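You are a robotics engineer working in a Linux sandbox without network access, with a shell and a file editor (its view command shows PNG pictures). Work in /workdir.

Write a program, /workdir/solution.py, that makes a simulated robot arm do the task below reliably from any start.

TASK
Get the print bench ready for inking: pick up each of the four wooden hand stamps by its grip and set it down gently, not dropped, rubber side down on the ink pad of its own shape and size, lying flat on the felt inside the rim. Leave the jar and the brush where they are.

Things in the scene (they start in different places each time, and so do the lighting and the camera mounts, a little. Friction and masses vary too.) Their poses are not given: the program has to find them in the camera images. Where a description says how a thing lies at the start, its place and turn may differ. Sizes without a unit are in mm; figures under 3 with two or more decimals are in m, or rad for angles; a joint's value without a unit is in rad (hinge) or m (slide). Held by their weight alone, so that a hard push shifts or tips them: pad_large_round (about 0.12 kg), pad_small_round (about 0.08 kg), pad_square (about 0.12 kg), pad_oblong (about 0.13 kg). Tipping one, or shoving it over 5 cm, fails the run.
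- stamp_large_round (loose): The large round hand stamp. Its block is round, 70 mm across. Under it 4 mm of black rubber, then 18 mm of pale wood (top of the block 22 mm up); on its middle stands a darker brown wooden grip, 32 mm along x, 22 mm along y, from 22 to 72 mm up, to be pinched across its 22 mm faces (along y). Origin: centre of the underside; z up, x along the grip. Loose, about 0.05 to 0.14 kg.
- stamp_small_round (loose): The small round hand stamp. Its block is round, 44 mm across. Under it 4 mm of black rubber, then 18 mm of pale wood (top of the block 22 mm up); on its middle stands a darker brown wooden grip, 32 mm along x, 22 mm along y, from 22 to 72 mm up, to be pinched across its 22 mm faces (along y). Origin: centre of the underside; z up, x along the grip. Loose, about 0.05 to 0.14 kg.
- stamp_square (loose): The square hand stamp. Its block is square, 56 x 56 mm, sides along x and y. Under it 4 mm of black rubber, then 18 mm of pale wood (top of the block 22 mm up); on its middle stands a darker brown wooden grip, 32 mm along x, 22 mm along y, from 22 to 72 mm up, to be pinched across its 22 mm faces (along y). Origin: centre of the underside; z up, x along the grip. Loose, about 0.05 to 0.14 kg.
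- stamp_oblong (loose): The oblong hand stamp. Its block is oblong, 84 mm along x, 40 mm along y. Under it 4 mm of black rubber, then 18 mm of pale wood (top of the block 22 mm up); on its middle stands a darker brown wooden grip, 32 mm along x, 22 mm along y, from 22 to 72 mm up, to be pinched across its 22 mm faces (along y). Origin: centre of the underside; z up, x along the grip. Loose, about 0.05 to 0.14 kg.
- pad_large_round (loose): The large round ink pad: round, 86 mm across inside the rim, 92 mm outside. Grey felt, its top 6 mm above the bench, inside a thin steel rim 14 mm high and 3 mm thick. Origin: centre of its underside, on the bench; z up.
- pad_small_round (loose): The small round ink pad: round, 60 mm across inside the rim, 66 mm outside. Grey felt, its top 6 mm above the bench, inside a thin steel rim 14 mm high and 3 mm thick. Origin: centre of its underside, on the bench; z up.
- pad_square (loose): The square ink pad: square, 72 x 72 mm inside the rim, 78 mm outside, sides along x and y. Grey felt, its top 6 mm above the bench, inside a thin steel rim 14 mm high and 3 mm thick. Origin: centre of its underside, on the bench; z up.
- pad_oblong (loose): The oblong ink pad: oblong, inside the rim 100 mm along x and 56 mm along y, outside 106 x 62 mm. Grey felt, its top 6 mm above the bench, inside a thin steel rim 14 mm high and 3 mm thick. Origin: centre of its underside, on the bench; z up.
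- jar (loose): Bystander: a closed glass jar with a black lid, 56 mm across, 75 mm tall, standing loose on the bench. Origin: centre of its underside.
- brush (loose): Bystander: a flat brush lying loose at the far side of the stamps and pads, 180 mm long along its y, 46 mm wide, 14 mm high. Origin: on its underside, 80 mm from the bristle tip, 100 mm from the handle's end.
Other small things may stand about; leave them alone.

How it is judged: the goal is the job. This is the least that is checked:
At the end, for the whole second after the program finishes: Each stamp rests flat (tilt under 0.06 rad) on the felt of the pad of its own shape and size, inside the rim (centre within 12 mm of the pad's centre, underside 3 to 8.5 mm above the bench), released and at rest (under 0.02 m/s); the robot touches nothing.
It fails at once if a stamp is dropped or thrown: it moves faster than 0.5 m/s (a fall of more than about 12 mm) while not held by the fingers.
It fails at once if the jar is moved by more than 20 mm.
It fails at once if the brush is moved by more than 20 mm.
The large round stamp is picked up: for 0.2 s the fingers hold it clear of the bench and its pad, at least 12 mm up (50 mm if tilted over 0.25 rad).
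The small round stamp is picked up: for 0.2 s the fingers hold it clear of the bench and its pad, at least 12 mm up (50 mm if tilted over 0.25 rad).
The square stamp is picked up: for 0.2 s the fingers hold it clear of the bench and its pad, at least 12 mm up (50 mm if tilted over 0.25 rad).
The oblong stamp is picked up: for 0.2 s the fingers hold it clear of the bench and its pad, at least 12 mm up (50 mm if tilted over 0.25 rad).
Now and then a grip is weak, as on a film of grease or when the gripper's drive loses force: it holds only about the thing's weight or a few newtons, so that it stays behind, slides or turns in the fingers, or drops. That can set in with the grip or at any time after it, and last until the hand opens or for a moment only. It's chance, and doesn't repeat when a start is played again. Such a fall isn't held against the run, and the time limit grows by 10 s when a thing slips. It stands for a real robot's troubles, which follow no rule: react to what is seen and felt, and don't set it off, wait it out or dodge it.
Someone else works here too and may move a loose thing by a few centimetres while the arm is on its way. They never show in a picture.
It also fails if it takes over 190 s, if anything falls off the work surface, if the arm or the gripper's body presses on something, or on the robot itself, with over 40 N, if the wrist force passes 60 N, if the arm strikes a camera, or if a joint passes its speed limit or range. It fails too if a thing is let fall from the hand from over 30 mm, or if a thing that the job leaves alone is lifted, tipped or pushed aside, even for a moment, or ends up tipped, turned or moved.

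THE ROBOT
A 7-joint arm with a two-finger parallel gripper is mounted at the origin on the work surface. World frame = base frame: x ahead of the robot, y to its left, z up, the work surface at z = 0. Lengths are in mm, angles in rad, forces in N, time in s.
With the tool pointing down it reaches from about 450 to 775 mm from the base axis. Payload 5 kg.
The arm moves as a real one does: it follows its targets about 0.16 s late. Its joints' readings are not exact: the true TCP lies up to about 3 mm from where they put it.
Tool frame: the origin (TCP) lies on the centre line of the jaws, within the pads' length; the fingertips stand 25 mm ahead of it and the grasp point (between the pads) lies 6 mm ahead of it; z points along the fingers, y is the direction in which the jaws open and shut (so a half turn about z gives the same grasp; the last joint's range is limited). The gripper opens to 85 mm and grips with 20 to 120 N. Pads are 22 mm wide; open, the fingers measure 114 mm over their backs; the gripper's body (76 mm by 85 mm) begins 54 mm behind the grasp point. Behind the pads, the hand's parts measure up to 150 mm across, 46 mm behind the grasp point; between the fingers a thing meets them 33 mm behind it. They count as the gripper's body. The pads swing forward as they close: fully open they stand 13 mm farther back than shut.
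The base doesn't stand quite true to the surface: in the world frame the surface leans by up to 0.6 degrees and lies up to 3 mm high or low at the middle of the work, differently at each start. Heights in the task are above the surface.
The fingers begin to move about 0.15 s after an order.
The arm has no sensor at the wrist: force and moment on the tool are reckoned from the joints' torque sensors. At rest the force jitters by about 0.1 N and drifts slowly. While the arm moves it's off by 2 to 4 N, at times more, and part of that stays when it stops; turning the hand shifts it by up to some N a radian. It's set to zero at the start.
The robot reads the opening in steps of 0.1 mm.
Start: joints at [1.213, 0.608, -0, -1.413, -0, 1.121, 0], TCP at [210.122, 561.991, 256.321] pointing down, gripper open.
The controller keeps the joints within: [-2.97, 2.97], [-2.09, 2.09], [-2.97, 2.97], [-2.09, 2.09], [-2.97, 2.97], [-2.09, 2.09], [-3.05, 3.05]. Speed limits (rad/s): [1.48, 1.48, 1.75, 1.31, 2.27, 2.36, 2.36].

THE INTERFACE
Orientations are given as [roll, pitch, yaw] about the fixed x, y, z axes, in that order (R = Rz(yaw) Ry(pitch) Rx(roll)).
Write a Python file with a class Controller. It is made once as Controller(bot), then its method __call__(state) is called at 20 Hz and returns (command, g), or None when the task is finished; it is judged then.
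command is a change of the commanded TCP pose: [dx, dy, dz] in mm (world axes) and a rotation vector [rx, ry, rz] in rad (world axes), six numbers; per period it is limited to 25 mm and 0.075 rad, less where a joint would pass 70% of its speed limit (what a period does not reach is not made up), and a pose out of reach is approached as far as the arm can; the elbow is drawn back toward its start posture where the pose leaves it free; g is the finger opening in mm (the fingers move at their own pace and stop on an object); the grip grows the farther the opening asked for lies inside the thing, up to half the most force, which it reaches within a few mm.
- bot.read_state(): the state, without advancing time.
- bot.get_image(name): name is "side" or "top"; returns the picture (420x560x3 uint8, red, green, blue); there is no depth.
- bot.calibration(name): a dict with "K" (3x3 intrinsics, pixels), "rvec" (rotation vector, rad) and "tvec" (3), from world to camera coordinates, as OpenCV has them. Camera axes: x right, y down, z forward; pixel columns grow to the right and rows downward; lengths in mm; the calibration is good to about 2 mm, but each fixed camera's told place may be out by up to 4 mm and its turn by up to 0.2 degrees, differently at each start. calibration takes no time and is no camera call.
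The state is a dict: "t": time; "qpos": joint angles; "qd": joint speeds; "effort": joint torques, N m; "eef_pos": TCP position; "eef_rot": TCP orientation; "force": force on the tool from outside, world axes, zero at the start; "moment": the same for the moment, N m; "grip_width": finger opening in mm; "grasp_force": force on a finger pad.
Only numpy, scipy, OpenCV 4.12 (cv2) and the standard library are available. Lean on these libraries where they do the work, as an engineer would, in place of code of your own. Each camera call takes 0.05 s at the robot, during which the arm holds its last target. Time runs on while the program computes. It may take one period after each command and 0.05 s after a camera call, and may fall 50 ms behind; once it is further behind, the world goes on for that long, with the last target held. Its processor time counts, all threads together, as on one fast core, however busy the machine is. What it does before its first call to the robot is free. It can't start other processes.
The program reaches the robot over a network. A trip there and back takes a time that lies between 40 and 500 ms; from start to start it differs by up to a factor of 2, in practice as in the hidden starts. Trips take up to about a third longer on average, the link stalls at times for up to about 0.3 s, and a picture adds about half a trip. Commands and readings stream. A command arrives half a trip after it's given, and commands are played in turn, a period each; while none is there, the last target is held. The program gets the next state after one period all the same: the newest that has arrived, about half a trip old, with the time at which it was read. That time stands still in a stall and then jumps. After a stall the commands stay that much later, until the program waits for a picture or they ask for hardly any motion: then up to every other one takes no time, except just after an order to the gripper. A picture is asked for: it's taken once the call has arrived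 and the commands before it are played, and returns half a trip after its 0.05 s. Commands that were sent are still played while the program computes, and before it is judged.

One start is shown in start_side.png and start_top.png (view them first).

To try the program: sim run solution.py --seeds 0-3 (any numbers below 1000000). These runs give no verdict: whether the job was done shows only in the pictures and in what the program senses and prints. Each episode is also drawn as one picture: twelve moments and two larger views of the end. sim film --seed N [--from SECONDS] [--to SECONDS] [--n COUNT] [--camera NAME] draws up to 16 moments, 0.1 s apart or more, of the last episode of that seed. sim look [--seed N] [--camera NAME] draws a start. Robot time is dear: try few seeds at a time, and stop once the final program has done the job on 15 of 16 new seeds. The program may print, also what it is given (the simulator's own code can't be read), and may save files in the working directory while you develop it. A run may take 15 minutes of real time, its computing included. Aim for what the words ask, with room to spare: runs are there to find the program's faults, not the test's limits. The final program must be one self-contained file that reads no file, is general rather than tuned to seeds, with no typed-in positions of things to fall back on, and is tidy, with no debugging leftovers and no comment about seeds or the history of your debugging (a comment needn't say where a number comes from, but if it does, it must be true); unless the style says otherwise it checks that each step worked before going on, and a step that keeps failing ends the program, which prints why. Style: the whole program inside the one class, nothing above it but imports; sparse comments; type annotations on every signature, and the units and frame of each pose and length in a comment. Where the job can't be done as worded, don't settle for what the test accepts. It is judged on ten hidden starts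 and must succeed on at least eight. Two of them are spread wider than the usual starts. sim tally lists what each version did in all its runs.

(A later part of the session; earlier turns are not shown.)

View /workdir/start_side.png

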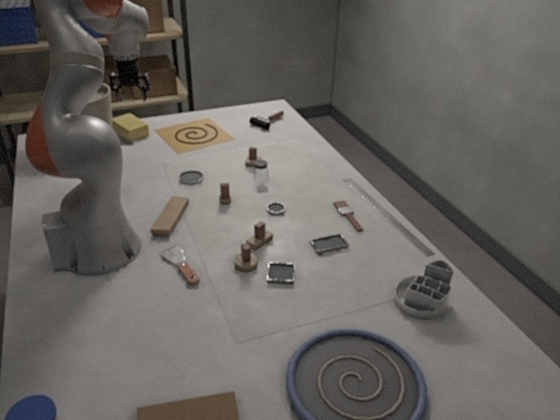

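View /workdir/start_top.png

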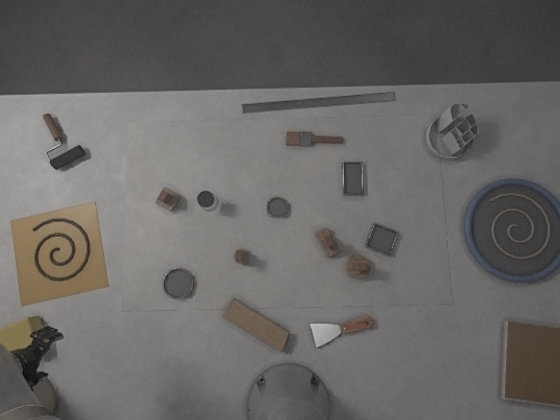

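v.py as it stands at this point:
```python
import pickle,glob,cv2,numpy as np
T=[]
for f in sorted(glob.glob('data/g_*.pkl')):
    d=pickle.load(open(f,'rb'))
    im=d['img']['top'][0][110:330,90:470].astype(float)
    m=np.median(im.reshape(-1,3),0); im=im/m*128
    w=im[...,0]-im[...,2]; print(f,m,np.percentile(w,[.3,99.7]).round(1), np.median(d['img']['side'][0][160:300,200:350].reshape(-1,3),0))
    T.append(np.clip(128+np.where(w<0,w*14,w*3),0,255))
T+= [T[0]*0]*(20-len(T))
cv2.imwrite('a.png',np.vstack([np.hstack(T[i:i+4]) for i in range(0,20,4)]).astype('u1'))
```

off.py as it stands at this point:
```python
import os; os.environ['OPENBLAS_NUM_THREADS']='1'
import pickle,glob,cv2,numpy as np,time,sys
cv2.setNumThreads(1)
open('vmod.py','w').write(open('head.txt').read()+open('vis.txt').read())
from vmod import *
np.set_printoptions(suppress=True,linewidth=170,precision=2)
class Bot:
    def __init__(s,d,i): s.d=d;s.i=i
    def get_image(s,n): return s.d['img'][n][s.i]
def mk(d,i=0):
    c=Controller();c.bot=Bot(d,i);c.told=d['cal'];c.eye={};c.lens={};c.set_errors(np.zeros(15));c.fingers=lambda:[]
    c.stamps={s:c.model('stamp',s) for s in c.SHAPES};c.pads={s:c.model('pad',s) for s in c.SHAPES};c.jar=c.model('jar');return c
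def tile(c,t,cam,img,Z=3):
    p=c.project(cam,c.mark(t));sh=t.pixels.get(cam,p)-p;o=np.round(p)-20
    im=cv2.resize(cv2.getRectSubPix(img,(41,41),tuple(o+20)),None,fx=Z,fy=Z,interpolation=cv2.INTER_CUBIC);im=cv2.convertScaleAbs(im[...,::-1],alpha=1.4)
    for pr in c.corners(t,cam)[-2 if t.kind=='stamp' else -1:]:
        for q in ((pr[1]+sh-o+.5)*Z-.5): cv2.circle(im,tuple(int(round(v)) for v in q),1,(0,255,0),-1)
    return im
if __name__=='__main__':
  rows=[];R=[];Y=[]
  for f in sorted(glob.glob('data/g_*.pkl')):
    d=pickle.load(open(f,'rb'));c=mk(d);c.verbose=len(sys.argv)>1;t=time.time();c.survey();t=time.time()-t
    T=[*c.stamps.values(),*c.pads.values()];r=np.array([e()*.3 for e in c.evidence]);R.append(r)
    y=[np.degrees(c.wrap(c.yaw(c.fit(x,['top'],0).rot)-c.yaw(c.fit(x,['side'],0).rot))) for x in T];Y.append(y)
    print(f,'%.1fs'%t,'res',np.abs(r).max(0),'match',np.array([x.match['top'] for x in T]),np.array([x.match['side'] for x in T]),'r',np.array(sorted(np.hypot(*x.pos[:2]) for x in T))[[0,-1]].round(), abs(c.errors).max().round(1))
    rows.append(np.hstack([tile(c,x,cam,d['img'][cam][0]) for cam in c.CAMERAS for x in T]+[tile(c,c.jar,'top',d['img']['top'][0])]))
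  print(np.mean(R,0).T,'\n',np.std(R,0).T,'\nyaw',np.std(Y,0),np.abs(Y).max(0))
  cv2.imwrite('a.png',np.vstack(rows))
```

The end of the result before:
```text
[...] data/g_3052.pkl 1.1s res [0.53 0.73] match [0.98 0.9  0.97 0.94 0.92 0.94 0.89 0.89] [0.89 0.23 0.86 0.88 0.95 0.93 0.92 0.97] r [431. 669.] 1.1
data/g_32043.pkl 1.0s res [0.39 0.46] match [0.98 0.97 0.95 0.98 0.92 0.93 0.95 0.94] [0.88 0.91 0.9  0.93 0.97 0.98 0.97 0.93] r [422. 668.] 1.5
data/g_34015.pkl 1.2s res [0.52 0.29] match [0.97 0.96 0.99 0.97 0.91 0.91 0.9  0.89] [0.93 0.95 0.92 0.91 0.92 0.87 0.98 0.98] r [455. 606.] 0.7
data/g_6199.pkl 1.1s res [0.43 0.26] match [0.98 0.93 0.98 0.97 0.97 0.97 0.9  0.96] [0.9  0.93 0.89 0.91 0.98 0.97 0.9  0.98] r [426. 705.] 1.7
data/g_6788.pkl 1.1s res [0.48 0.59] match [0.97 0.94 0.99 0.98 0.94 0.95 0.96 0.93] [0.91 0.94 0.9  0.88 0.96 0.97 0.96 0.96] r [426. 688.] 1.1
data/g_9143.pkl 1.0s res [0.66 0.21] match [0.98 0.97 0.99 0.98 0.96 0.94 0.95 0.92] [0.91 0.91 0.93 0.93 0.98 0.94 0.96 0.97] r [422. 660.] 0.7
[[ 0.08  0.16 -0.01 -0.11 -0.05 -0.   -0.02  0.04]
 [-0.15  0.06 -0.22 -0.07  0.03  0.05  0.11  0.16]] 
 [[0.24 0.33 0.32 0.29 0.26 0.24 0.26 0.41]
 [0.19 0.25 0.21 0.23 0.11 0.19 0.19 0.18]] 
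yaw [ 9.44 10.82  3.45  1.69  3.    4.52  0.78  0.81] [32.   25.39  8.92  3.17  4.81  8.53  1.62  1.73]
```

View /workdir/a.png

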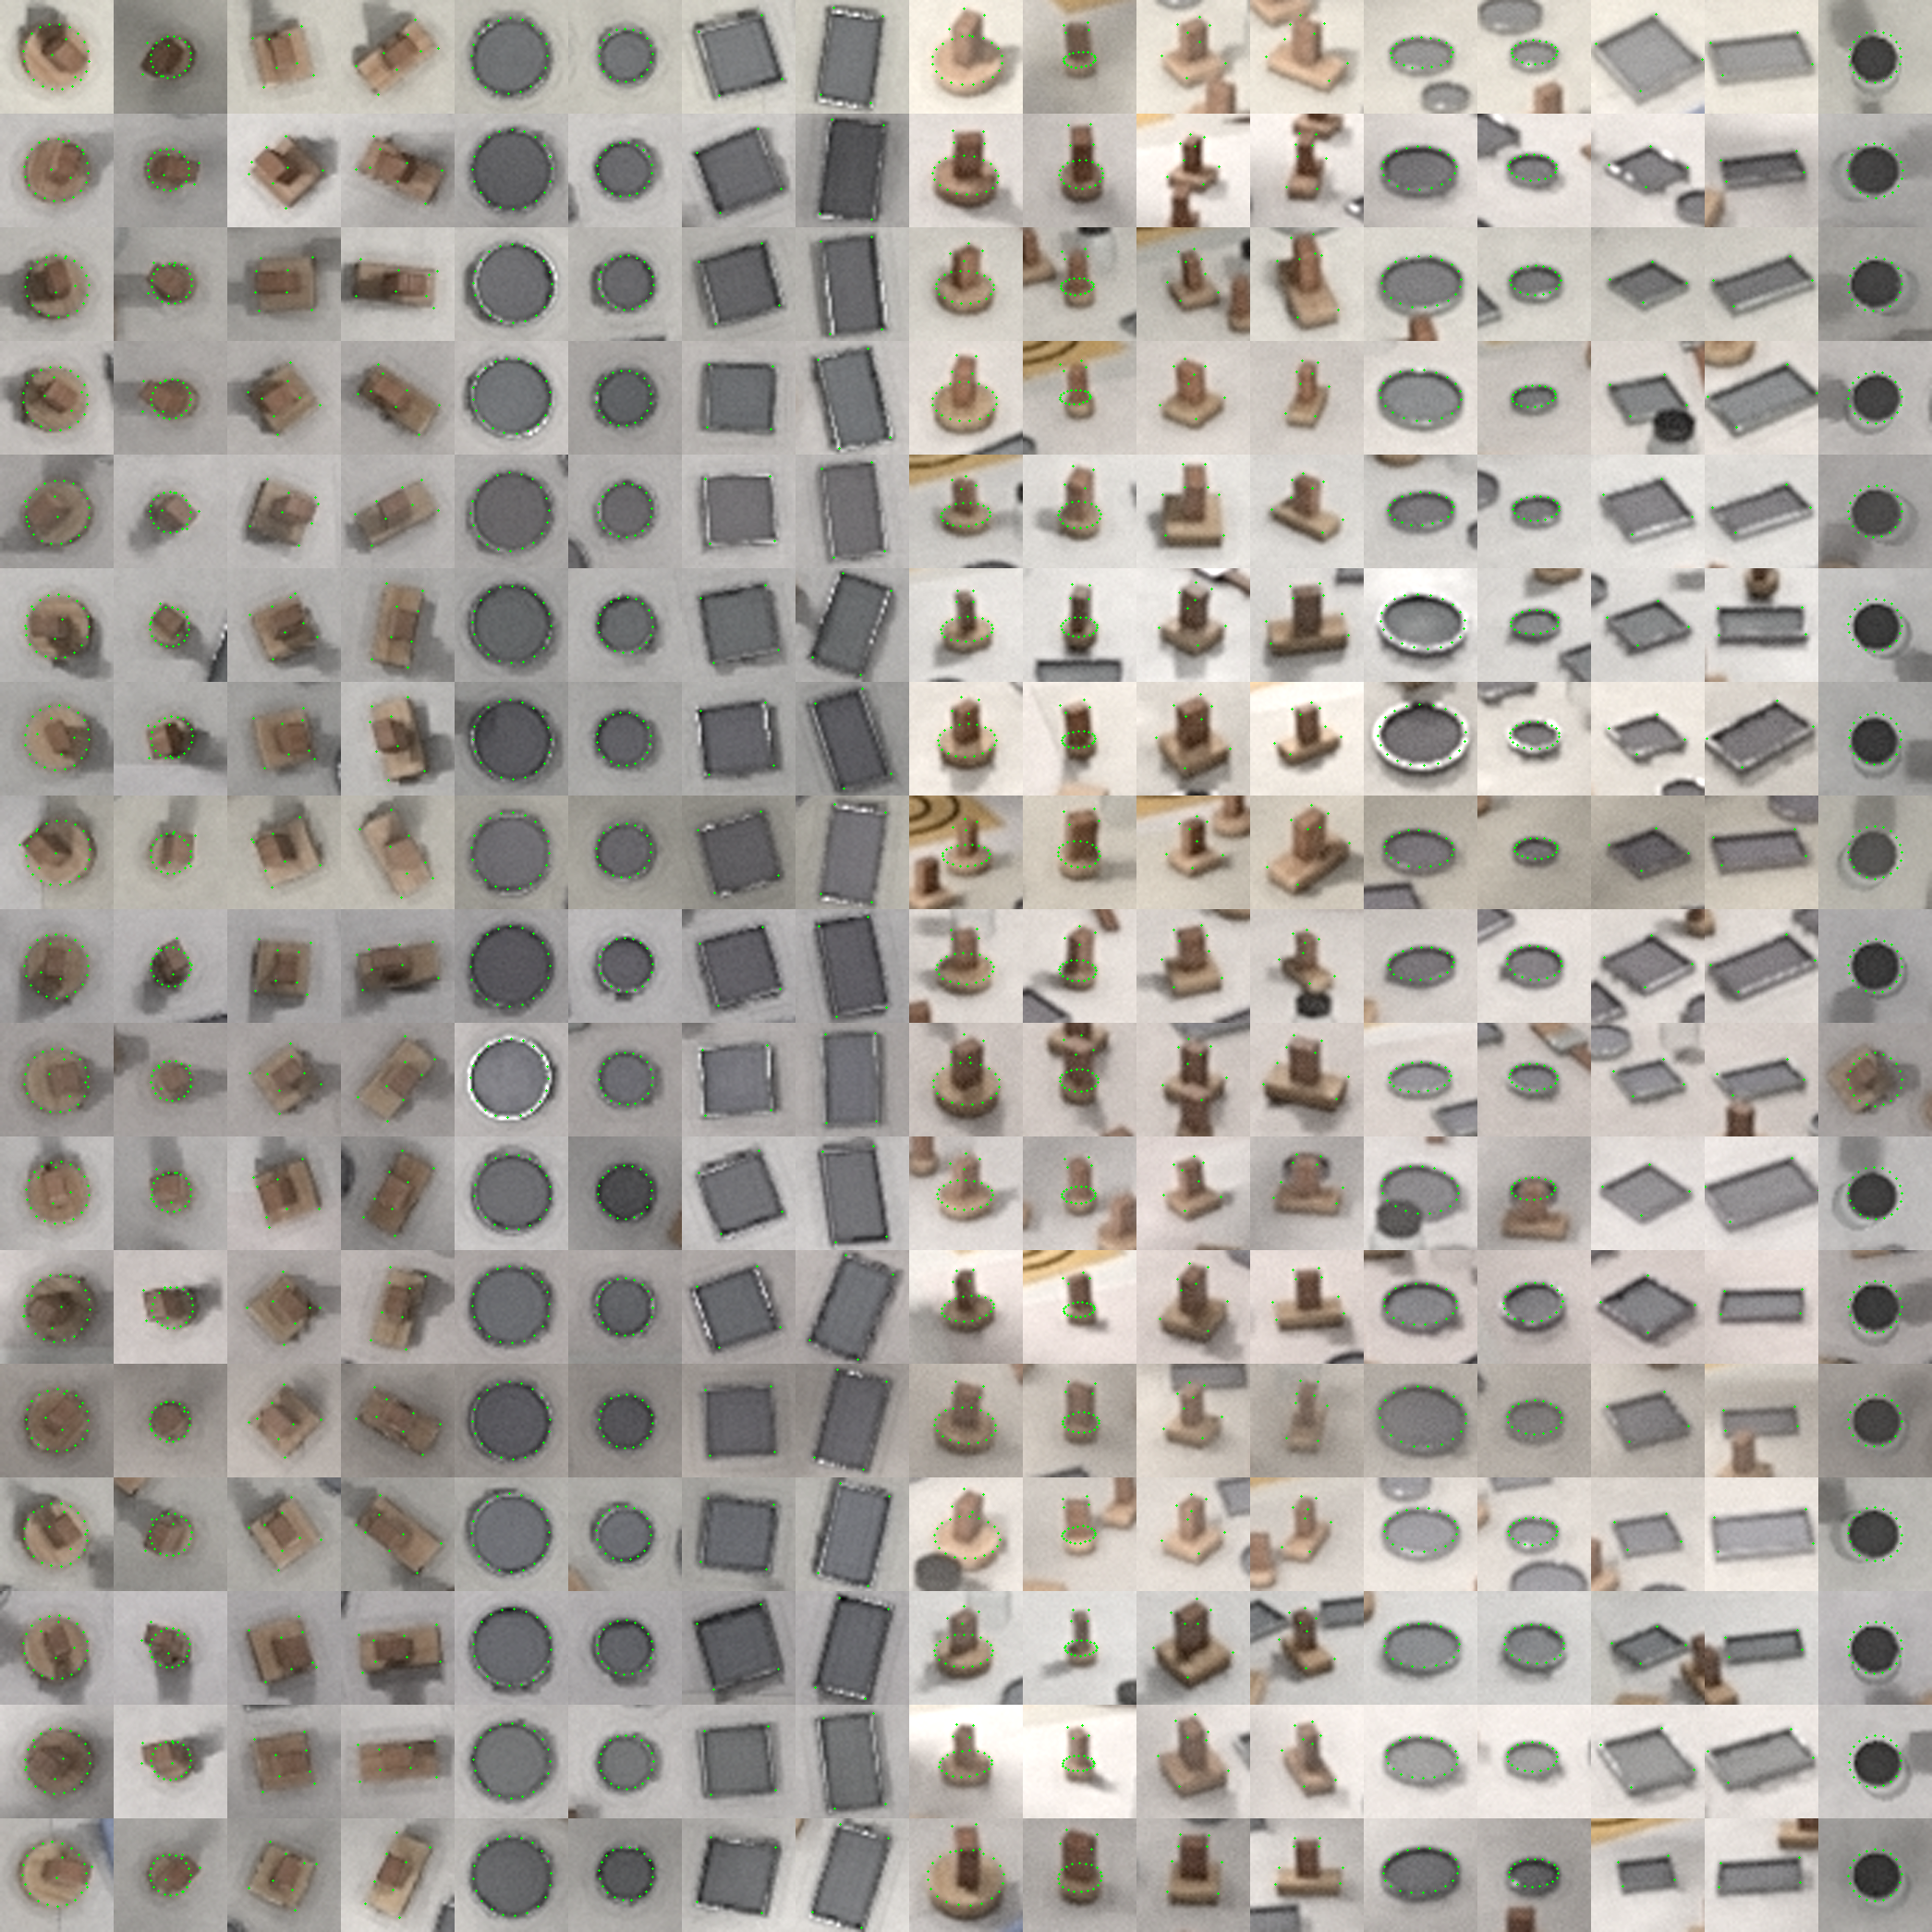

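```bash
cd /workdir; cat > v.py <<'E'
from off import *
cs=[];T=[]
for f in sorted(glob.glob('data/g_*.pkl')):
    d=pickle.load(open(f,'rb'));c=mk(d);c.survey();cs.append(c)
    if '2736' in f: cv2.imwrite('a.png',cv2.resize(np.hstack([d['img'][n][0][100:330,100:450] for n in c.CAMERAS])[...,::-1],None,fx=2.5,fy=2.5))
def und(p,K,k):
    x=(p-K[:2,2])/K[0,0];return x*(1+k*x@x)*K[0,0]+K[:2,2]
for kt,ks in [(0,0),(-.06,0),(-.03,0),(.03,0),(.06,0),(0,-.1),(0,.1)]:
    R=[];E=[]
    for c in cs:
        c.evidence=[]
        for t in c.others(c.jar): c.note_standing(replace(t,pixels={'top':und(t.pixels['top'],c.told['top']['K'],kt),'side':und(t.pixels['side'],c.told['side']['K'],ks)}))
        c.refine();R+=[e()*.3 for e in c.evidence];E.append(c.errors)
    print(kt,ks,np.std(R,0)*10,np.sum(np.square(E)).round(1),np.mean(E,0))
E
python3 v.py
```

View /workdir/a.png

```text
0 0 [3.08 2.31] 44.4 [-0.04 -0.07  0.03  0.   -0.07 -0.26  0.04  0.07  0.12 -0.03  0.08  0.29 -0.13  0.13  0.25]
-0.06 0 [3.35 2.36] 63.1 [-0.09 -0.24  0.42  0.25 -0.1  -0.38  0.09  0.24 -0.07  0.14  0.07  0.41 -0.27  0.15  0.53]
-0.03 0 [3.18 2.29] 51.4 [-0.06 -0.16  0.23  0.13 -0.08 -0.32  0.06  0.16  0.02  0.05  0.07  0.35 -0.2   0.14  0.39]
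0.03 0 [3.06 2.43] 42.5 [-0.01  0.02 -0.16 -0.12 -0.05 -0.2   0.01 -0.02  0.22 -0.12  0.09  0.23 -0.05  0.11  0.13]
0.06 0 [3.11 2.63] 45.6 [ 0.01  0.11 -0.36 -0.24 -0.04 -0.13 -0.01 -0.11  0.31 -0.21  0.1   0.17  0.03  0.1   0.  ]
0 -0.1 [3.06 2.42] 43.6 [-0.02  0.01 -0.15 -0.11 -0.05 -0.21  0.02 -0.01  0.21 -0.1   0.09  0.24 -0.06  0.14  0.18]
0 0.1 [3.16 2.27] 48.8 [-0.06 -0.15  0.21  0.12 -0.08 -0.3   0.06  0.15  0.03  0.03  0.08  0.34 -0.19  0.11  0.34]
```

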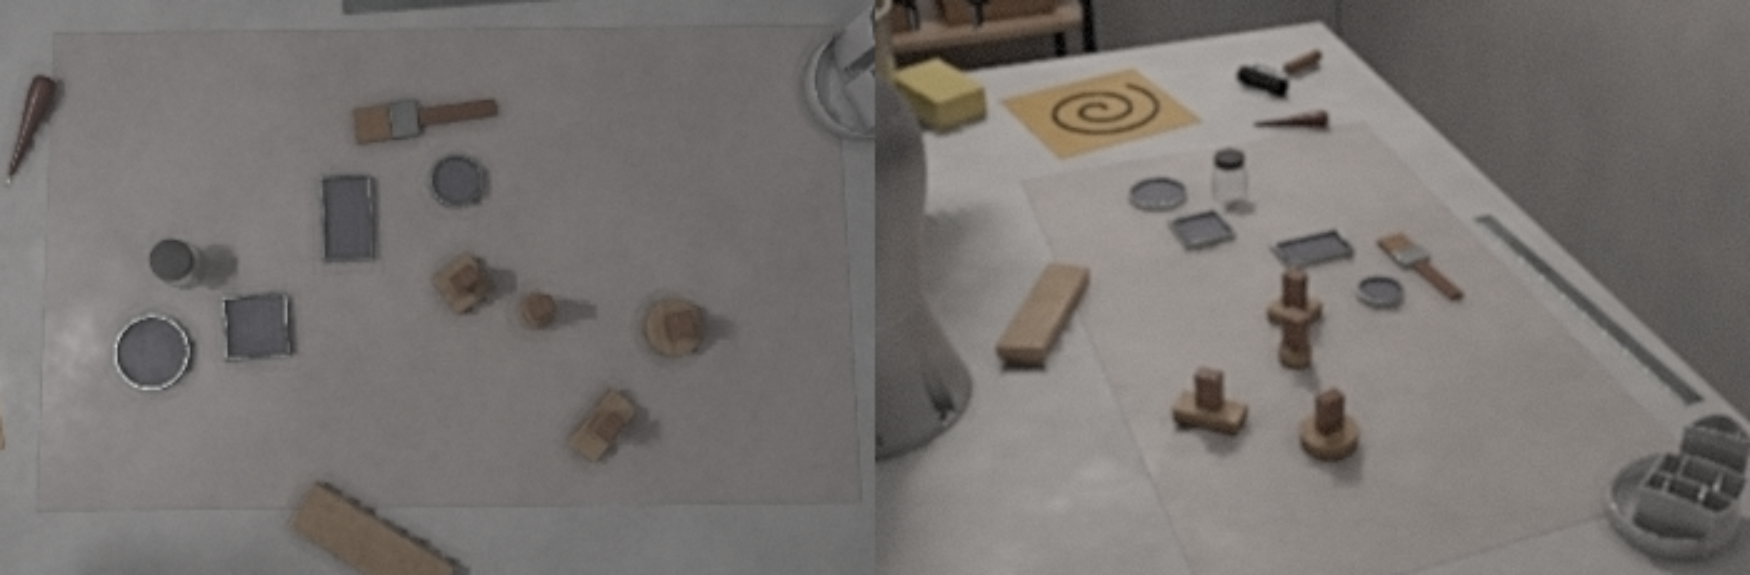

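```bash
cd /workdir; python3 - <<'E'
s=open('vis.txt').read()
def rep(a,b):
    global s
    assert s.count(a)==1,a
    s=s.replace(a,b)
rep('''            warm = (view[..., 1] - (ground[..., 1] - 128) / 4) / (ground[..., 0] + 1)
''','''            tint = np.minimum(ground[..., 1] - 128, np.median(coarse[..., 1]) - 96) / 4
            warm = (view[..., 1] - tint) / (ground[..., 0] + 1)
''')
rep("cue = (dark - 0.3) / 0.3","cue = dark / 0.35 * np.clip(1.5 - warm / 0.04, 0, 1)")
rep('''            nearer = np.linalg.norm(other.pos - eye) < np.linalg.norm(thing.pos - eye)
            if other.kind == "finger" or other.kind != "pad" and (nearer or thing.kind == "pad"):
                hidden += self.silhouette(other, camera, grid)
            else:
                layers = self.draw(other, camera, grid, layers)
''','''            if other.kind == "pad" and thing.kind != "pad":
                layers = self.draw(other, camera, grid, layers)
            else:
                hidden = np.maximum(hidden, self.silhouette(other, camera, grid))
        layers = np.vstack([layers, hidden])
''')
rep('''        eye = self.eye[camera]
        for other''','''        for other''')
rep("and a mask of the pixels nothing hides","and a mask that leaves out its neighbours")
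rep('''            mask &= self.surroundings(thing, camera, grid, size)[1].reshape(mask.shape)
''','''            mask &= self.surroundings(thing, camera, grid, size)[1].reshape(mask.shape)
            if template[mask].sum() < (0.4 if camera == "side" else 0.1) * template.sum():
                return 0.0, np.zeros(2)
''')
rep('''        for i, camera in reversed(list(enumerate(cameras))):
            found.pixels[camera] = self.project(camera, self.mark(replace(thing, rot=found.rot))) + x[2 * i:2 * i + 2]
            found.pos = self.position(found, camera, height)
''','''        mark = self.mark(found)
        for i, camera in reversed(list(enumerate(cameras))):
            found.pixels[camera] = self.project(camera, mark) + x[2 * i:2 * i + 2]
            found.pos = self.position(found, camera)
''')
rep('''cameras: Iterable[str], height: float, axes: str = "z",
            spin''','''cameras: Iterable[str], axes: str = "z",
            spin''')
rep("A copy of the thing, at this height (mm), fitted to the pictures.","A copy of the thing, fitted to the pictures and placed as the first camera sees it.")
rep('''camera: str, height: float) -> np.ndarray:
        """Origin (mm, world) of a sighted thing whose origin is at this height (mm)."""''','''camera: str) -> np.ndarray:
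        """Origin (mm, world) of a thing according to one camera's sighting."""''')
rep("height + arm[2]","thing.height + arm[2]")
rep('''        top, side = thing.pixels["top"], thing.pixels["side"]
        self.evidence.append(
            lambda: (self.project("side", self.unproject("top", top, thing.mark)) - side) / 0.3)''','''        top, side, height = thing.pixels["top"], thing.pixels["side"], thing.height + thing.mark
        self.evidence.append(
            lambda: (self.project("side", self.unproject("top", top, height)) - side) / 0.35)''')
s=s[:s.index("        # Flat wooden things")]+'''        # Its top must show in the side view too, which flat things and shadows fail.
        summit = self.above(best.pos, 62 if thing.kind == "stamp" else thing.mark)  # mm, world
        pixel = tuple(self.project("side", summit))
        core = cv2.getRectSubPix(self.cue("side", thing.kind), (7, 5), pixel)
        least = 0.8 if thing.kind == "pad" else 0.5
        return score * min(1.0, least + np.percentile(core, 75)), best

    def search(self, things: list[Thing]) -> list[Thing]:
        """Rough poses of these things, wherever they stand."""
        sought = {(t.kind, t.shape) for t in things}
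        kinds = {t.kind: t for t in things}
        taken = [t.pos for key, t in self.things.items()
                 if key not in sought and t.kind in kinds and t.pos is not None]
        taken, blobs = [self.project("top", p + self.UP * 20) for p in taken], []
        for thing in kinds.values():
            for pixel in self.candidates(thing):
                if all(np.linalg.norm(pixel - other) > 9 for other in taken + blobs):
                    blobs.append(pixel)
        if len(blobs) < len(things):
            raise self.Failure(f"a {things[0].kind} is nowhere to be seen")
        guesses = [[self.guess(thing, pixel) for pixel in blobs] for thing in things]
        scores = np.array([[score for score, _ in row] for row in guesses])
        if getattr(self, "verbose", 0): print(scores.round(2))  #DBG
        return [guesses[i][j][1] for i, j in zip(*linear_sum_assignment(np.log(1.1 - scores)))]

    def keep(self, *things: Thing) -> None:
        self.things.update({(t.kind, t.shape): t for t in things})

    def survey(self) -> None:
        """Finds everything, and matches the two cameras to each other."""
        self.look(self.CAMERAS)
        self.things, self.evidence = {}, []
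        self.keep(*self.search([self.model("pad", s) for s in self.SHAPES] + [self.model("jar")]))
        for stamp in self.search([self.model("stamp", s) for s in self.SHAPES]):
            shift = self.correlate(stamp, "side", 5)[1]
            stamp.pixels["side"] = self.project("side", self.mark(stamp)) + shift
            self.keep(stamp)
            self.note_standing(stamp)
        self.refine()
        self.evidence = []
        for kind in ("stamp", "pad"):
            for shape in self.SHAPES:
                thing = self.fit(self.things[kind, shape], self.CAMERAS, spin=kind == "stamp")
                if thing.match["top"] < self.GOOD_MATCH:
                    self.things = {}
                    raise self.Failure(f"the {shape} {kind} is not recognised")
                self.keep(thing)
                if thing.match["side"] > self.GOOD_MATCH:
                    self.note_standing(thing)
        self.refine()

'''
rep('''        """Places (mm, world) in reach where''','''        """Pixels within reach where''')
rep('''        places = [self.above(self.unproject("top", p[::-1], thing.mark), 0) for p in peaks]
        return [p for p in places if self.REACH[0] < np.hypot(*p[:2]) < self.REACH[1]
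                and abs(np.arctan2(p[1], p[0])) < 1.15]
''','''        places = [self.polar(self.unproject("top", p[::-1], thing.mark)) for p in peaks]
        return [p[::-1] for p, (radius, bearing, _) in zip(peaks, places)
                if self.REACH[0] < radius < self.REACH[1] and abs(bearing) < 1.15]
''')
rep('''place: np.ndarray) -> tuple[float, Thing]:
        """How well the thing, standing near a place (mm, world), explains the pictures."""
''','''pixel: np.ndarray) -> tuple[float, Thing]:
        """How well the thing, standing upright, explains a blob in the top picture."""
        place = self.above(self.unproject("top", pixel, thing.mark), 0)  # mm, world
''')
rep("replace(thing, pos=place, rot=self.turn(yaw))","replace(thing, pos=place, rot=self.turn(yaw), height=0.0)")
rep('''        things = [*self.pads.values(), *self.stamps.values(), self.jar]
        return [t for t in things
                if t.pos is not None and (t.kind, t.shape) != (thing.kind, thing.shape)]
''','''        return [t for key, t in self.things.items() if key != (thing.kind, thing.shape)]
''')
rep('''        taken = [t.pos for key, t in self.things.items()
                 if key not in sought and t.kind in kinds and t.pos is not None]
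        taken, blobs = [self.project("top", p + self.UP * 20) for p in taken], []
''','''        taken = [self.project("top", self.mark(t)) for key, t in self.things.items()
                 if key not in sought and (t.kind == "stamp") == ("stamp" in kinds)]
        blobs = []
''')
rep('''max_nfev=6).x)

''','''max_nfev=6).x)
        for thing in self.things.values():
            if "top" in thing.pixels:
                thing.pos = self.position(thing, "top")

''')
rep('''    def mark(self''','''    @staticmethod
    def polar(point: np.ndarray) -> np.ndarray:
        """Radius (mm), bearing (rad) and z (mm) about the base axis of a point (mm, world)."""
        return np.array([np.hypot(point[0], point[1]), np.arctan2(point[1], point[0]), point[2]])

    def mark(self''')
h=open('head.txt').read()
h=h.replace('''        pixels: dict''','''        height: float = 0.0  # mm, of its origin
        pixels: dict''').replace("(400.0, 800.0)","(340.0, 800.0)").replace('#CONST\n','''    GOOD_MATCH = 0.6  # least correlation at which a thing counts as seen

    GRASP = 56.0  # mm, TCP up the stamp's own z when it is held
    TRAVEL = 130.0  # mm, height of the TCP when the empty hand travels
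    LOW, HIGH = 36.0, 100.0  # mm, heights of a carried stamp: over pads, over anything
    OPEN, SHUT = 56.0, 8.0  # mm, openings asked of the fingers
    TOUCH = 4.0  # N, rise in upward force that means contact
    OFF_CENTRE = 5.5  # mm, most a seated stamp may lie from its pad's centre
    TRIES = 5
    TIME_LIMIT = 190.0  # s
''')
m='''    def __init__(self, bot: Any) -> None:
        cv2.setNumThreads(1)
        self.bot = bot
        self.told = {name: bot.calibration(name) for name in self.CAMERAS}
        self.eye = {}  # mm, world: each camera's centre
        self.lens = {}  # world directions to homogeneous pixels
        self.set_errors(np.zeros(len(self.ERROR_SCALE)))
        self.things, self.views, self.cues, self.evidence = {}, {}, {}, []
        self.state = bot.read_state()
        self.target = self.tool()  # commanded TCP pose (mm, world)
        self.lookout = self.target[0]  # mm, world: the start, clear of both cameras' views
        self.opening = self.OPEN  # mm
        self.grasp = None  # while a stamp is held: its last sighting and the TCP pose then
        self.steps = self.job()
        self.log = []; self.pics = []; np.set_printoptions(suppress=True, precision=2, linewidth=200)  #DBG

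    def __call__(self, state: dict) -> tuple[np.ndarray, float] | None:
        self.state = state
        command = next(self.steps, None)
        self.log.append(np.r_[state["t"], state["eef_pos"], self.target[0], state["force"], state["moment"], state["grip_width"], state["grasp_force"], self.opening, state["qpos"]])  #DBG
        if command is None or len(self.log) % 100 == 0: self.dump()  #DBG
        return None if command is None else (command, self.opening)

    def dump(self):  #DBG
        import pickle; pickle.dump((self.told, np.array(self.log)), open("data/r_%d.pkl" % abs(self.told["top"]["tvec"][0] * 1000), "wb"))  #DBG
    def say(self, *a):  #DBG
        print("%.1f" % self.state["t"], *[round(float(x), 2) if isinstance(x, float) else x for x in a])  #DBG
    # ---- The job ----

    def job(self) -> Generator:
        tries = dict.fromkeys(self.SHAPES, 0)
        blind, reason = 0, ""
        self.say("id %d" % abs(self.told["top"]["tvec"][0] * 1000))  #DBG
        while True:
            try:
                self.resurvey() if self.things else self.survey()
            except self.Failure as failure:
                blind += 1
                self.say("survey", failure)  #DBG
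                if blind >= self.TRIES:
                    print(f"Giving up: {failure}.")
                    return
                yield from self.pause(0.3)
                continue
            blind = 0
            waiting = [shape for shape in self.SHAPES if not self.seated(shape)]
            if not waiting:
                print("All four stamps are seen seated on their pads.")
                return
            shape = min(waiting, key=self.priority)
            if tries[shape] >= self.TRIES or self.state["t"] > self.TIME_LIMIT - 20:
                print(f"Giving up on the {shape} stamp, out of tries or time: {reason}.")
                return
            tries[shape] += 1
            try:
                yield from self.pick(shape)
                yield from self.place(shape)
                reason = "it is not seated on its pad"
            except self.Failure as failure:
                reason = str(failure)
                print(f"The {shape} stamp needs another try: {reason}.")
            yield from self.withdraw()

    def offset(self, shape: str) -> np.ndarray:
        """The stamp's x and y (mm) in its pad's frame."""
        pad = self.things["pad", shape]
        return pad.rot.inv().apply(self.things["stamp", shape].pos - pad.pos)[:2]

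    def seated(self, shape: str) -> bool:
        stamp, pad = self.things["stamp", shape], self.things["pad", shape]
        length, width, repeat = self.SHAPES[shape]
        rubber = pad.rot.inv().apply(stamp.rot.apply(stamp.prisms[0][0]) + stamp.pos - pad.pos)
        if repeat:
            excess = (np.abs(rubber[:, :2]) - [length / 2, width / 2]).max()  # mm
        else:
            excess = np.hypot(*rubber.T[:2]).max() - length / 2  # mm
        if excess < 30: self.say("  seated?", shape, self.offset(shape), "excess", excess, "tilt", self.tilt(stamp.rot), "m", pad.match["top"], stamp.match["top"])  #DBG
        return excess < self.OFF_CENTRE and self.tilt(stamp.rot) < 0.05

    def priority(self, shape: str) -> tuple:
        """Free, visible pads first; then round stamps, which forgive a rough calibration."""
        pad = self.things["pad", shape]
        covered = any(t.kind == "stamp" and self.gap(t, pad) < -15
                      for t in self.others(self.things["stamp", shape]))
        return covered, pad.match.get("side", 0) < self.GOOD_MATCH, self.SHAPES[shape][2]

    @staticmethod
    def radius(thing: Thing) -> float:
        """Radius (mm) of the circle around the thing's footprint."""
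        return float(np.hypot(*thing.prisms[0][0, 0, :2]))

    def gap(self, a: Thing, b: Thing) -> float:
        """Distance (mm) between the circles around two things."""
        return np.linalg.norm((a.pos - b.pos)[:2]) - self.radius(a) - self.radius(b)

    def resurvey(self) -> None:
        """Brings every thing's pose up to date."""
        self.look(self.CAMERAS)
        for kind in ("stamp", "pad"):
            for shape in self.SHAPES:
                self.relocate(self.things[kind, shape], self.CAMERAS)
        jar = self.things["jar", ""]
        if self.correlate(jar, "top", 1)[0] < self.GOOD_MATCH:
            self.keep(*self.search([jar]))

    def relocate(self, thing: Thing, cameras: Iterable[str]) -> None:
        found = self.fit(thing, cameras)
        if found.match["top"] < 0.75 or np.linalg.norm(found.pos - thing.pos) > 6:
            self.say("search", thing.kind, thing.shape, found.match, found.pos - thing.pos)  #DBG
            try:
                other = self.fit(*self.search([thing]), cameras, spin=thing.kind == "stamp")
                if other.match["top"] > found.match["top"] - 0.03:
                    found = other
            except self.Failure:
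                pass
            self.say("  ->", found.match, found.pos - thing.pos)  #DBG
        if found.match["top"] < 0.4:
            raise self.Failure(f"the {thing.shape} {thing.kind} is not recognised")
        self.keep(found)

    def unmoved(self, thing: Thing) -> bool:
        """Whether the side picture shows the thing where it was last sighted."""
        now = self.fit(thing, ["side"])
        shift = now.pixels["side"] - self.project("side", self.mark(thing))  # px
        turn = (now.rot * thing.rot.inv()).magnitude() if self.SHAPES[thing.shape][2] else 0
        self.say("unmoved?", thing.kind, thing.shape, shift, float(turn), now.match["side"])  #DBG
        return now.match["side"] > self.GOOD_MATCH and np.linalg.norm(shift) < 1.4 and turn < 0.17

    def final_turn(self, shape: str) -> float:
        """Least turn (rad, about world z) that lines the stamp up with its pad."""
        repeat = self.SHAPES[shape][2]
        turn = self.yaw(self.things["pad", shape].rot) - self.yaw(self.things["stamp", shape].rot)
        return self.wrap(turn, repeat) if repeat else 0.0

    def grasp_pose(self, shape: str) -> tuple[np.ndarray, Rotation]:
        """TCP pose (mm, world) on the grip that keeps the last joint nearest mid-range."""
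        stamp, pad = self.things["stamp", shape], self.things["pad", shape]
        bearing = self.polar(stamp.pos)[1]
        swing = self.final_turn(shape) - (self.polar(pad.pos)[1] - bearing)

        def strain(rot: Rotation) -> float:
            start = self.wrap(self.yaw(rot) - bearing)
            return max(abs(start), abs(start + swing))

        rot = min((stamp.rot * Rotation.from_euler(axis, np.pi) for axis in "xy"), key=strain)
        return stamp.pos + stamp.rot.apply(self.UP * self.GRASP), rot

    def aside(self, thing: Thing, height: float) -> np.ndarray:
        """A TCP position (mm, world) from which the arm leaves the thing in the top view."""
        bearing = self.polar(thing.pos)[1]
        return self.above(self.turn(-np.copysign(0.6, bearing)).apply(thing.pos), height)

    def pick(self, shape: str) -> Generator:
        confirmed = False
        for _ in range(self.TRIES):
            stamp = self.things["stamp", shape]
            pos, rot = self.grasp_pose(shape)
            yield from self.move(pos - rot.apply(self.UP * (self.TRAVEL - self.GRASP)), rot)
            self.look(["side"])
            if confirmed or self.unmoved(stamp):
                break
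            yield from self.move(self.aside(stamp, self.TRAVEL), self.swung(self.aside(stamp, 0)))
            confirmed = self.recheck(stamp)
        else:
            raise self.Failure("it keeps moving")
        yield from self.move(pos, rot, speed=70, limit=15)
        self.opening = self.SHUT
        yield from self.await_fingers()
        width, force = self.state["grip_width"], self.state["grasp_force"]
        self.say("grasp", shape, width, force, self.state["force"], self.tool()[0] - pos)  #DBG
        if abs(width - 22) > 3 or force < 15:
            raise self.Failure(f"the fingers closed to {width:.0f} mm with {force:.0f} N")
        self.grasp = (stamp, *self.tool())

    def recheck(self, thing: Thing) -> bool:
        """Sights the thing from above; true if it had stayed in place."""
        self.look(["top"])
        self.relocate(thing, ["top"])
        return np.linalg.norm(self.things[thing.kind, thing.shape].pos - thing.pos) < 3

    def carried(self, grasp: tuple, pos: np.ndarray, rot: Rotation) -> Thing:
        """The grasped stamp when the TCP has this pose (mm, world)."""
        stamp, grasp_pos, grasp_rot = grasp
        # The fingers centre it along the tool's y; along x and z it stays as it stood.
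        origin = grasp_rot.inv().apply(self.position(stamp, "top") - grasp_pos) * [1, 0, 1]
        origin = pos + rot.apply(origin)  # mm, world
        return replace(stamp, pos=origin, rot=rot * grasp_rot.inv() * stamp.rot,
                       height=origin[2] - self.bench(origin), pixels={})

    def over_pad(self, shape: str, height: float) -> tuple[np.ndarray, Rotation]:
        """TCP pose (mm, world) that holds the stamp level and centred at a height (mm)."""
        stamp, pad = self.things["stamp", shape], self.things["pad", shape]
        pos, rot = self.tool()
        change = self.turn(self.yaw(stamp.rot) + self.final_turn(shape)) * stamp.rot.inv()
        wrist = self.wrap(self.yaw(change * rot) - self.polar(pad.pos)[1])
        if abs(wrist) > 2.8:
            change = self.turn(-np.copysign(self.SHAPES[shape][2] or 0.5, wrist)) * change
        return self.above(pad.pos, height) + change.apply(pos - stamp.pos), change * rot

    def place(self, shape: str) -> Generator:
        self.keep(self.carried(self.grasp, *self.tool()))
        confirmed = False
        for _ in range(self.TRIES):
            pad = self.things["pad", shape]
            yield from self.carry(*self.over_pad(shape, self.LOW))
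            self.look(["side"])
            if confirmed or self.unmoved(pad):
                break
            aside = self.aside(pad, self.LOW + self.GRASP)
            yield from self.carry(aside, self.swung(aside), lower=False)
            confirmed = self.recheck(pad)
        else:
            raise self.Failure("its pad keeps moving")
        self.sight_held(shape)
        yield from self.move(*self.over_pad(shape, 21), speed=60, limit=15)
        yield from self.set_down(self.FELT)

    def sight_held(self, shape: str) -> None:
        """Corrects the calibration and the held stamp's position from the side picture."""
        grasp, tool = self.grasp, self.tool()
        seen = self.fit(self.things["stamp", shape], ["side"], axes="")
        if seen.match["side"] < self.GOOD_MATCH:
            self.say("held unseen", seen.match)  #DBG
            return

        def clue() -> np.ndarray:
            expected = self.project("side", self.mark(self.carried(grasp, *tool)))
            return (expected - seen.pixels["side"]) / 0.5

        before = clue() * 0.5; p0 = self.over_pad(shape, 0)[0]  #DBG
        self.evidence.append(clue)
        self.refine()
        stamp = self.carried(grasp, *tool)
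        ray, sight = self.ray("side", seen.pixels["side"]), self.mark(stamp) - self.eye["side"]
        stamp.pos += 0.5 * (ray * (ray @ sight) - sight)
        self.keep(stamp)
        self.say("held", seen.match["side"], before, clue() * .5, "corr", self.over_pad(shape, 0)[0] - p0)  #DBG

    def set_down(self, height: float) -> Generator:
        """Lowers the held stamp until it meets a surface at about this height (mm); lets go."""
        stamp = self.carried(self.grasp, *self.tool())
        forces, step = [], 0.4  # N; mm a period
        for _ in range(int((stamp.height - height + 12) / step)):
            yield from self.command(self.target[0] - self.UP * step, self.target[1])
            forces.append(self.state["force"][2])
            if len(forces) > 12 and forces[-1] - np.median(forces[-12:-3]) > self.TOUCH or forces[-1] - forces[0] > 3 * self.TOUCH:
                break
        else:
            raise self.Failure("no surface was felt under it")
        contact = self.tool()
        stamp = self.carried(self.grasp, *contact)
        yield from self.command(np.r_[self.target[0][:2], contact[0][2]], self.target[1])
        yield from self.pause(0.3)
        self.say("touch", stamp.height, np.array(forces[-8:]), self.state["force"])  #DBG
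        self.keep(replace(stamp, pos=self.above(stamp.pos, height), height=height))
        self.grasp = None

    def withdraw(self) -> Generator:
        """Opens the hand, backs it out and takes the arm out of the cameras' way."""
        self.grasp = None
        self.opening = self.OPEN
        yield from self.await_fingers()
        pos, rot = self.tool()
        rise = max(0.0, self.bench(pos) + self.TRAVEL - pos[2])  # mm
        yield from self.move(pos - rot.apply(self.UP * rise), rot, settle=False)
        yield from self.move(self.lookout, self.swung(self.lookout))

    # ---- Motion ----

    def tool(self) -> tuple[np.ndarray, Rotation]:
        """Measured TCP pose (mm, world)."""
        return np.array(self.state["eef_pos"]), Rotation.from_euler("xyz", self.state["eef_rot"])

    def swung(self, pos: np.ndarray) -> Rotation:
        """The downward orientation at a position (mm, world) that leaves the last joint be."""
        swing = self.polar(pos)[1] - self.polar(self.target[0])[1]
        return Rotation.from_euler("xz", [np.pi, self.yaw(self.target[1]) + swing])

    def command(self, pos: np.ndarray, rot: Rotation) -> Generator:
        """One period towards a TCP pose (mm, world)."""
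        change = np.r_[pos - self.target[0], (rot * self.target[1].inv()).as_rotvec()]
        self.target = pos, rot
        yield change
        if self.grasp and self.state["grip_width"] < 17:
            stamp = self.carried(self.grasp, *self.tool())
            self.keep(replace(stamp, pos=self.above(stamp.pos, 0), height=0.0))
            self.grasp = None
            raise self.Failure("it slipped out of the fingers")

    def pause(self, seconds: float) -> Generator:
        end = self.state["t"] + seconds
        while self.state["t"] < end:
            yield from self.command(*self.target)

    def await_fingers(self) -> Generator:
        yield from self.pause(0.6)
        for _ in range(12):
            width = self.state["grip_width"]  # mm
            yield from self.pause(0.15)
            gripping = self.state["grasp_force"] > 15 and self.opening == self.SHUT
            if abs(self.state["grip_width"] - width) < 0.3 and (gripping or abs(width - self.opening) < 4):
                return

    def arc(self, pos: np.ndarray, shares: np.ndarray, bulge: float) -> np.ndarray:
        """Points (mm, world) on the way round the base to pos, bowed outwards by bulge (mm)."""
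        start = self.polar(self.target[0])
        radius, bearing, z = (start + shares[:, None] * (self.polar(pos) - start)).T
        radius = radius + bulge * np.sin(np.pi * shares)
        return np.c_[radius * np.cos(bearing), radius * np.sin(bearing), z]

    def move(self, pos: np.ndarray, rot: Rotation, speed: float = 450, bulge: float = 0,
             limit: float = 30, settle: bool = True) -> Generator:
        """Moves to a TCP pose (mm, world) at up to speed (mm/s), stopping at a force limit (N)."""
        rest = np.array(self.state["force"])
        for _ in range(3):
            start_pos, start_rot = self.target
            start, end = self.polar(start_pos), self.polar(pos)
            swing = end[1] - start[1]
            wrist = self.wrap(self.yaw(rot) - end[1]) - self.wrap(self.yaw(start_rot) - start[1])
            lean = ((self.turn(swing + wrist) * start_rot).inv() * rot).as_rotvec()
            stretch = np.hypot(abs(end[0] - start[0]) + np.pi * abs(bulge), end[2] - start[2])
            seconds = max(np.hypot(swing * (max(start[0], end[0]) + max(bulge, 0)), stretch) / speed,
                          stretch / 180, abs(swing) / 0.9, abs(wrist) / 1.4,
                          abs(swing + wrist) / 1.3, np.linalg.norm(lean) / 0.5)
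            profile = np.convolve(np.ones(int(seconds * 20) + 1), np.hanning(9)[1:-1])
            shares = np.cumsum(profile) / profile.sum()
            for share, point in zip(shares, self.arc(pos, shares, bulge)):
                turned = self.turn(share * (swing + wrist)) * start_rot
                yield from self.command(point, turned * Rotation.from_rotvec(share * lean))
                if np.linalg.norm(self.state["force"] - rest) > limit:
                    yield from self.command(self.tool()[0], self.target[1])
                    raise self.Failure("the hand ran into something")
            if not settle:
                return
            yield from self.pause(0.2)
            deadline = self.state["t"] + 1.2
            while self.state["t"] < deadline:
                now_pos, now_rot = self.tool()
                if np.linalg.norm(now_pos - pos) < 0.6 and (now_rot * rot.inv()).magnitude() < 0.006:
                    return
                yield from self.command(*self.target)
            self.say("resync", self.tool()[0] - pos)  #DBG
            self.target, bulge = self.tool(), 0
        raise self.Failure("the arm does not reach its target")

    def carry(self, pos: np.ndarray, rot: Rotation, lower: bool = True) -> Generator:
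        """Takes the held stamp to a TCP pose (mm, world): low if a clear way exists, else high."""
        stamp = self.carried(self.grasp, *self.target)
        tall = [t for t in self.others(stamp) if t.kind != "pad"]
        height, bulge = self.HIGH, 0  # mm
        for bow in (0, 40, -40, 80, -80, 120, -120):
            way = self.arc(pos, np.linspace(0, 1, 40), bow)[:, :2]  # mm, world
            radii = np.hypot(*way.T)
            room = np.min([np.hypot(*(way - t.pos[:2]).T) - max(28, self.radius(t) - 10) for t in tall], axis=0) - self.radius(stamp)
            if room.min() > np.clip(min(room[0], room[-1]) - 2, 15, 35) and (bow == 0 or 420 < radii.min() and radii.max() < 720):
                height, bulge = self.LOW, bow
                break
        self.say("carry", height, bulge)  #DBG
        lifted = self.above(self.target[0], height + self.GRASP)
        yield from self.move(lifted, self.target[1], speed=120, settle=False)
        yield from self.move(pos + self.UP * (height - self.LOW), rot, speed=240, bulge=bulge,
                             settle=not (lower and height > self.LOW))
        if lower and height > self.LOW:
            yield from self.move(pos, rot, speed=120, limit=15)
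        self.keep(self.carried(self.grasp, *self.tool()))

'''
s=s.replace('''        self.cues = {}

''','''        self.cues = {}
        for n in self.views: np.save("data/i_%d_%05.1f_%s" % (abs(self.told["top"]["tvec"][0] * 1000), self.state["t"], n), cv2.transform(self.views[n], np.linalg.inv(mix)).round().astype("u1"))  #DBG
        self.state = self.bot.read_state()

''')
open('dev.py','w').write(h+m+s.rstrip()+'\n')
E
cat > off.py <<'E'
import os; os.environ['OPENBLAS_NUM_THREADS']='1'
import pickle,glob,cv2,numpy as np,time,sys
from dev import *
np.save=lambda *a:None
class Bot:
    def __init__(s,d,i): s.d=d;s.i=i;s.st=dict(t=0.,eef_pos=np.array([210,562,256.]),eef_rot=[np.pi,0,1.2],grip_width=85)
    def get_image(s,n): return s.d['img'][n][s.i]
    def calibration(s,n): return s.d['cal'][n]
    def read_state(s): return s.st
def mk(d,i=0): return Controller(Bot(d,i))
def tile(c,t,cam,img,Z=3):
    p=c.project(cam,c.mark(t));sh=t.pixels.get(cam,p)-p;o=np.round(p)-20
    im=cv2.resize(cv2.getRectSubPix(img,(41,41),tuple(o+20)),None,fx=Z,fy=Z,interpolation=cv2.INTER_CUBIC);im=cv2.convertScaleAbs(im[...,::-1],alpha=1.4)
    for pr in c.corners(t,cam)[-2 if t.kind=='stamp' else -1:]:
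        for q in ((pr[1]+sh-o+.5)*Z-.5): cv2.circle(im,tuple(int(round(v)) for v in q),1,(0,255,0),-1)
    return im
if __name__=='__main__':
  for f in sorted(glob.glob('data/g_*.pkl')):
    d=pickle.load(open(f,'rb'));c=mk(d);c.verbose=len(sys.argv)>1;t=time.time();c.survey();t=time.time()-t
    j=c.things['jar',''];T=c.others(j)
    print(f,'%.1fs'%t,np.array([x.match['top'] for x in T]),np.array([x.match['side'] for x in T]),np.array([c.correlate(j,n,2)[0] for n in c.CAMERAS]))
E
python3 off.py && sim run dev.py --seeds 0-1
```

```text
Traceback (most recent call last):
  File "/workdir/off.py", line 19, in <module>
    d=pickle.load(open(f,'rb'));c=mk(d);c.verbose=len(sys.argv)>1;t=time.time();c.survey();t=time.time()-t
                                                                                ~~~~~~~~^^
  File "/workdir/dev.py", line 774, in survey
    self.keep(*self.search([self.model("pad", s) for s in self.SHAPES] + [self.model("jar")]))
               ~~~~~~~~~~~^^^^^^^^^^^^^^^^^^^^^^^^^^^^^^^^^^^^^^^^^^^^^^^^^^^^^^^^^^^^^^^^^^^
  File "/workdir/dev.py", line 762, in search
    guesses = [[self.guess(thing, pixel) for pixel in blobs] for thing in things]
                ~~~~~~~~~~^^^^^^^^^^^^^^
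  File "/workdir/dev.py", line 737, in guess
    results = [self.correlate(trial, "top", 5) for trial in trials]
               ~~~~~~~~~~~~~~^^^^^^^^^^^^^^^^^
  File "/workdir/dev.py", line 664, in correlate
    patch = cv2.getRectSubPix(self.cue(camera, thing.kind), wide, centre)
cv2.error: OpenCV(4.12.0) /io/opencv/modules/imgproc/src/samplers.cpp:420: error: (-210:Unsupported format or combination of formats) Unsupported combination of input and output formats in function 'getRectSubPix'
```

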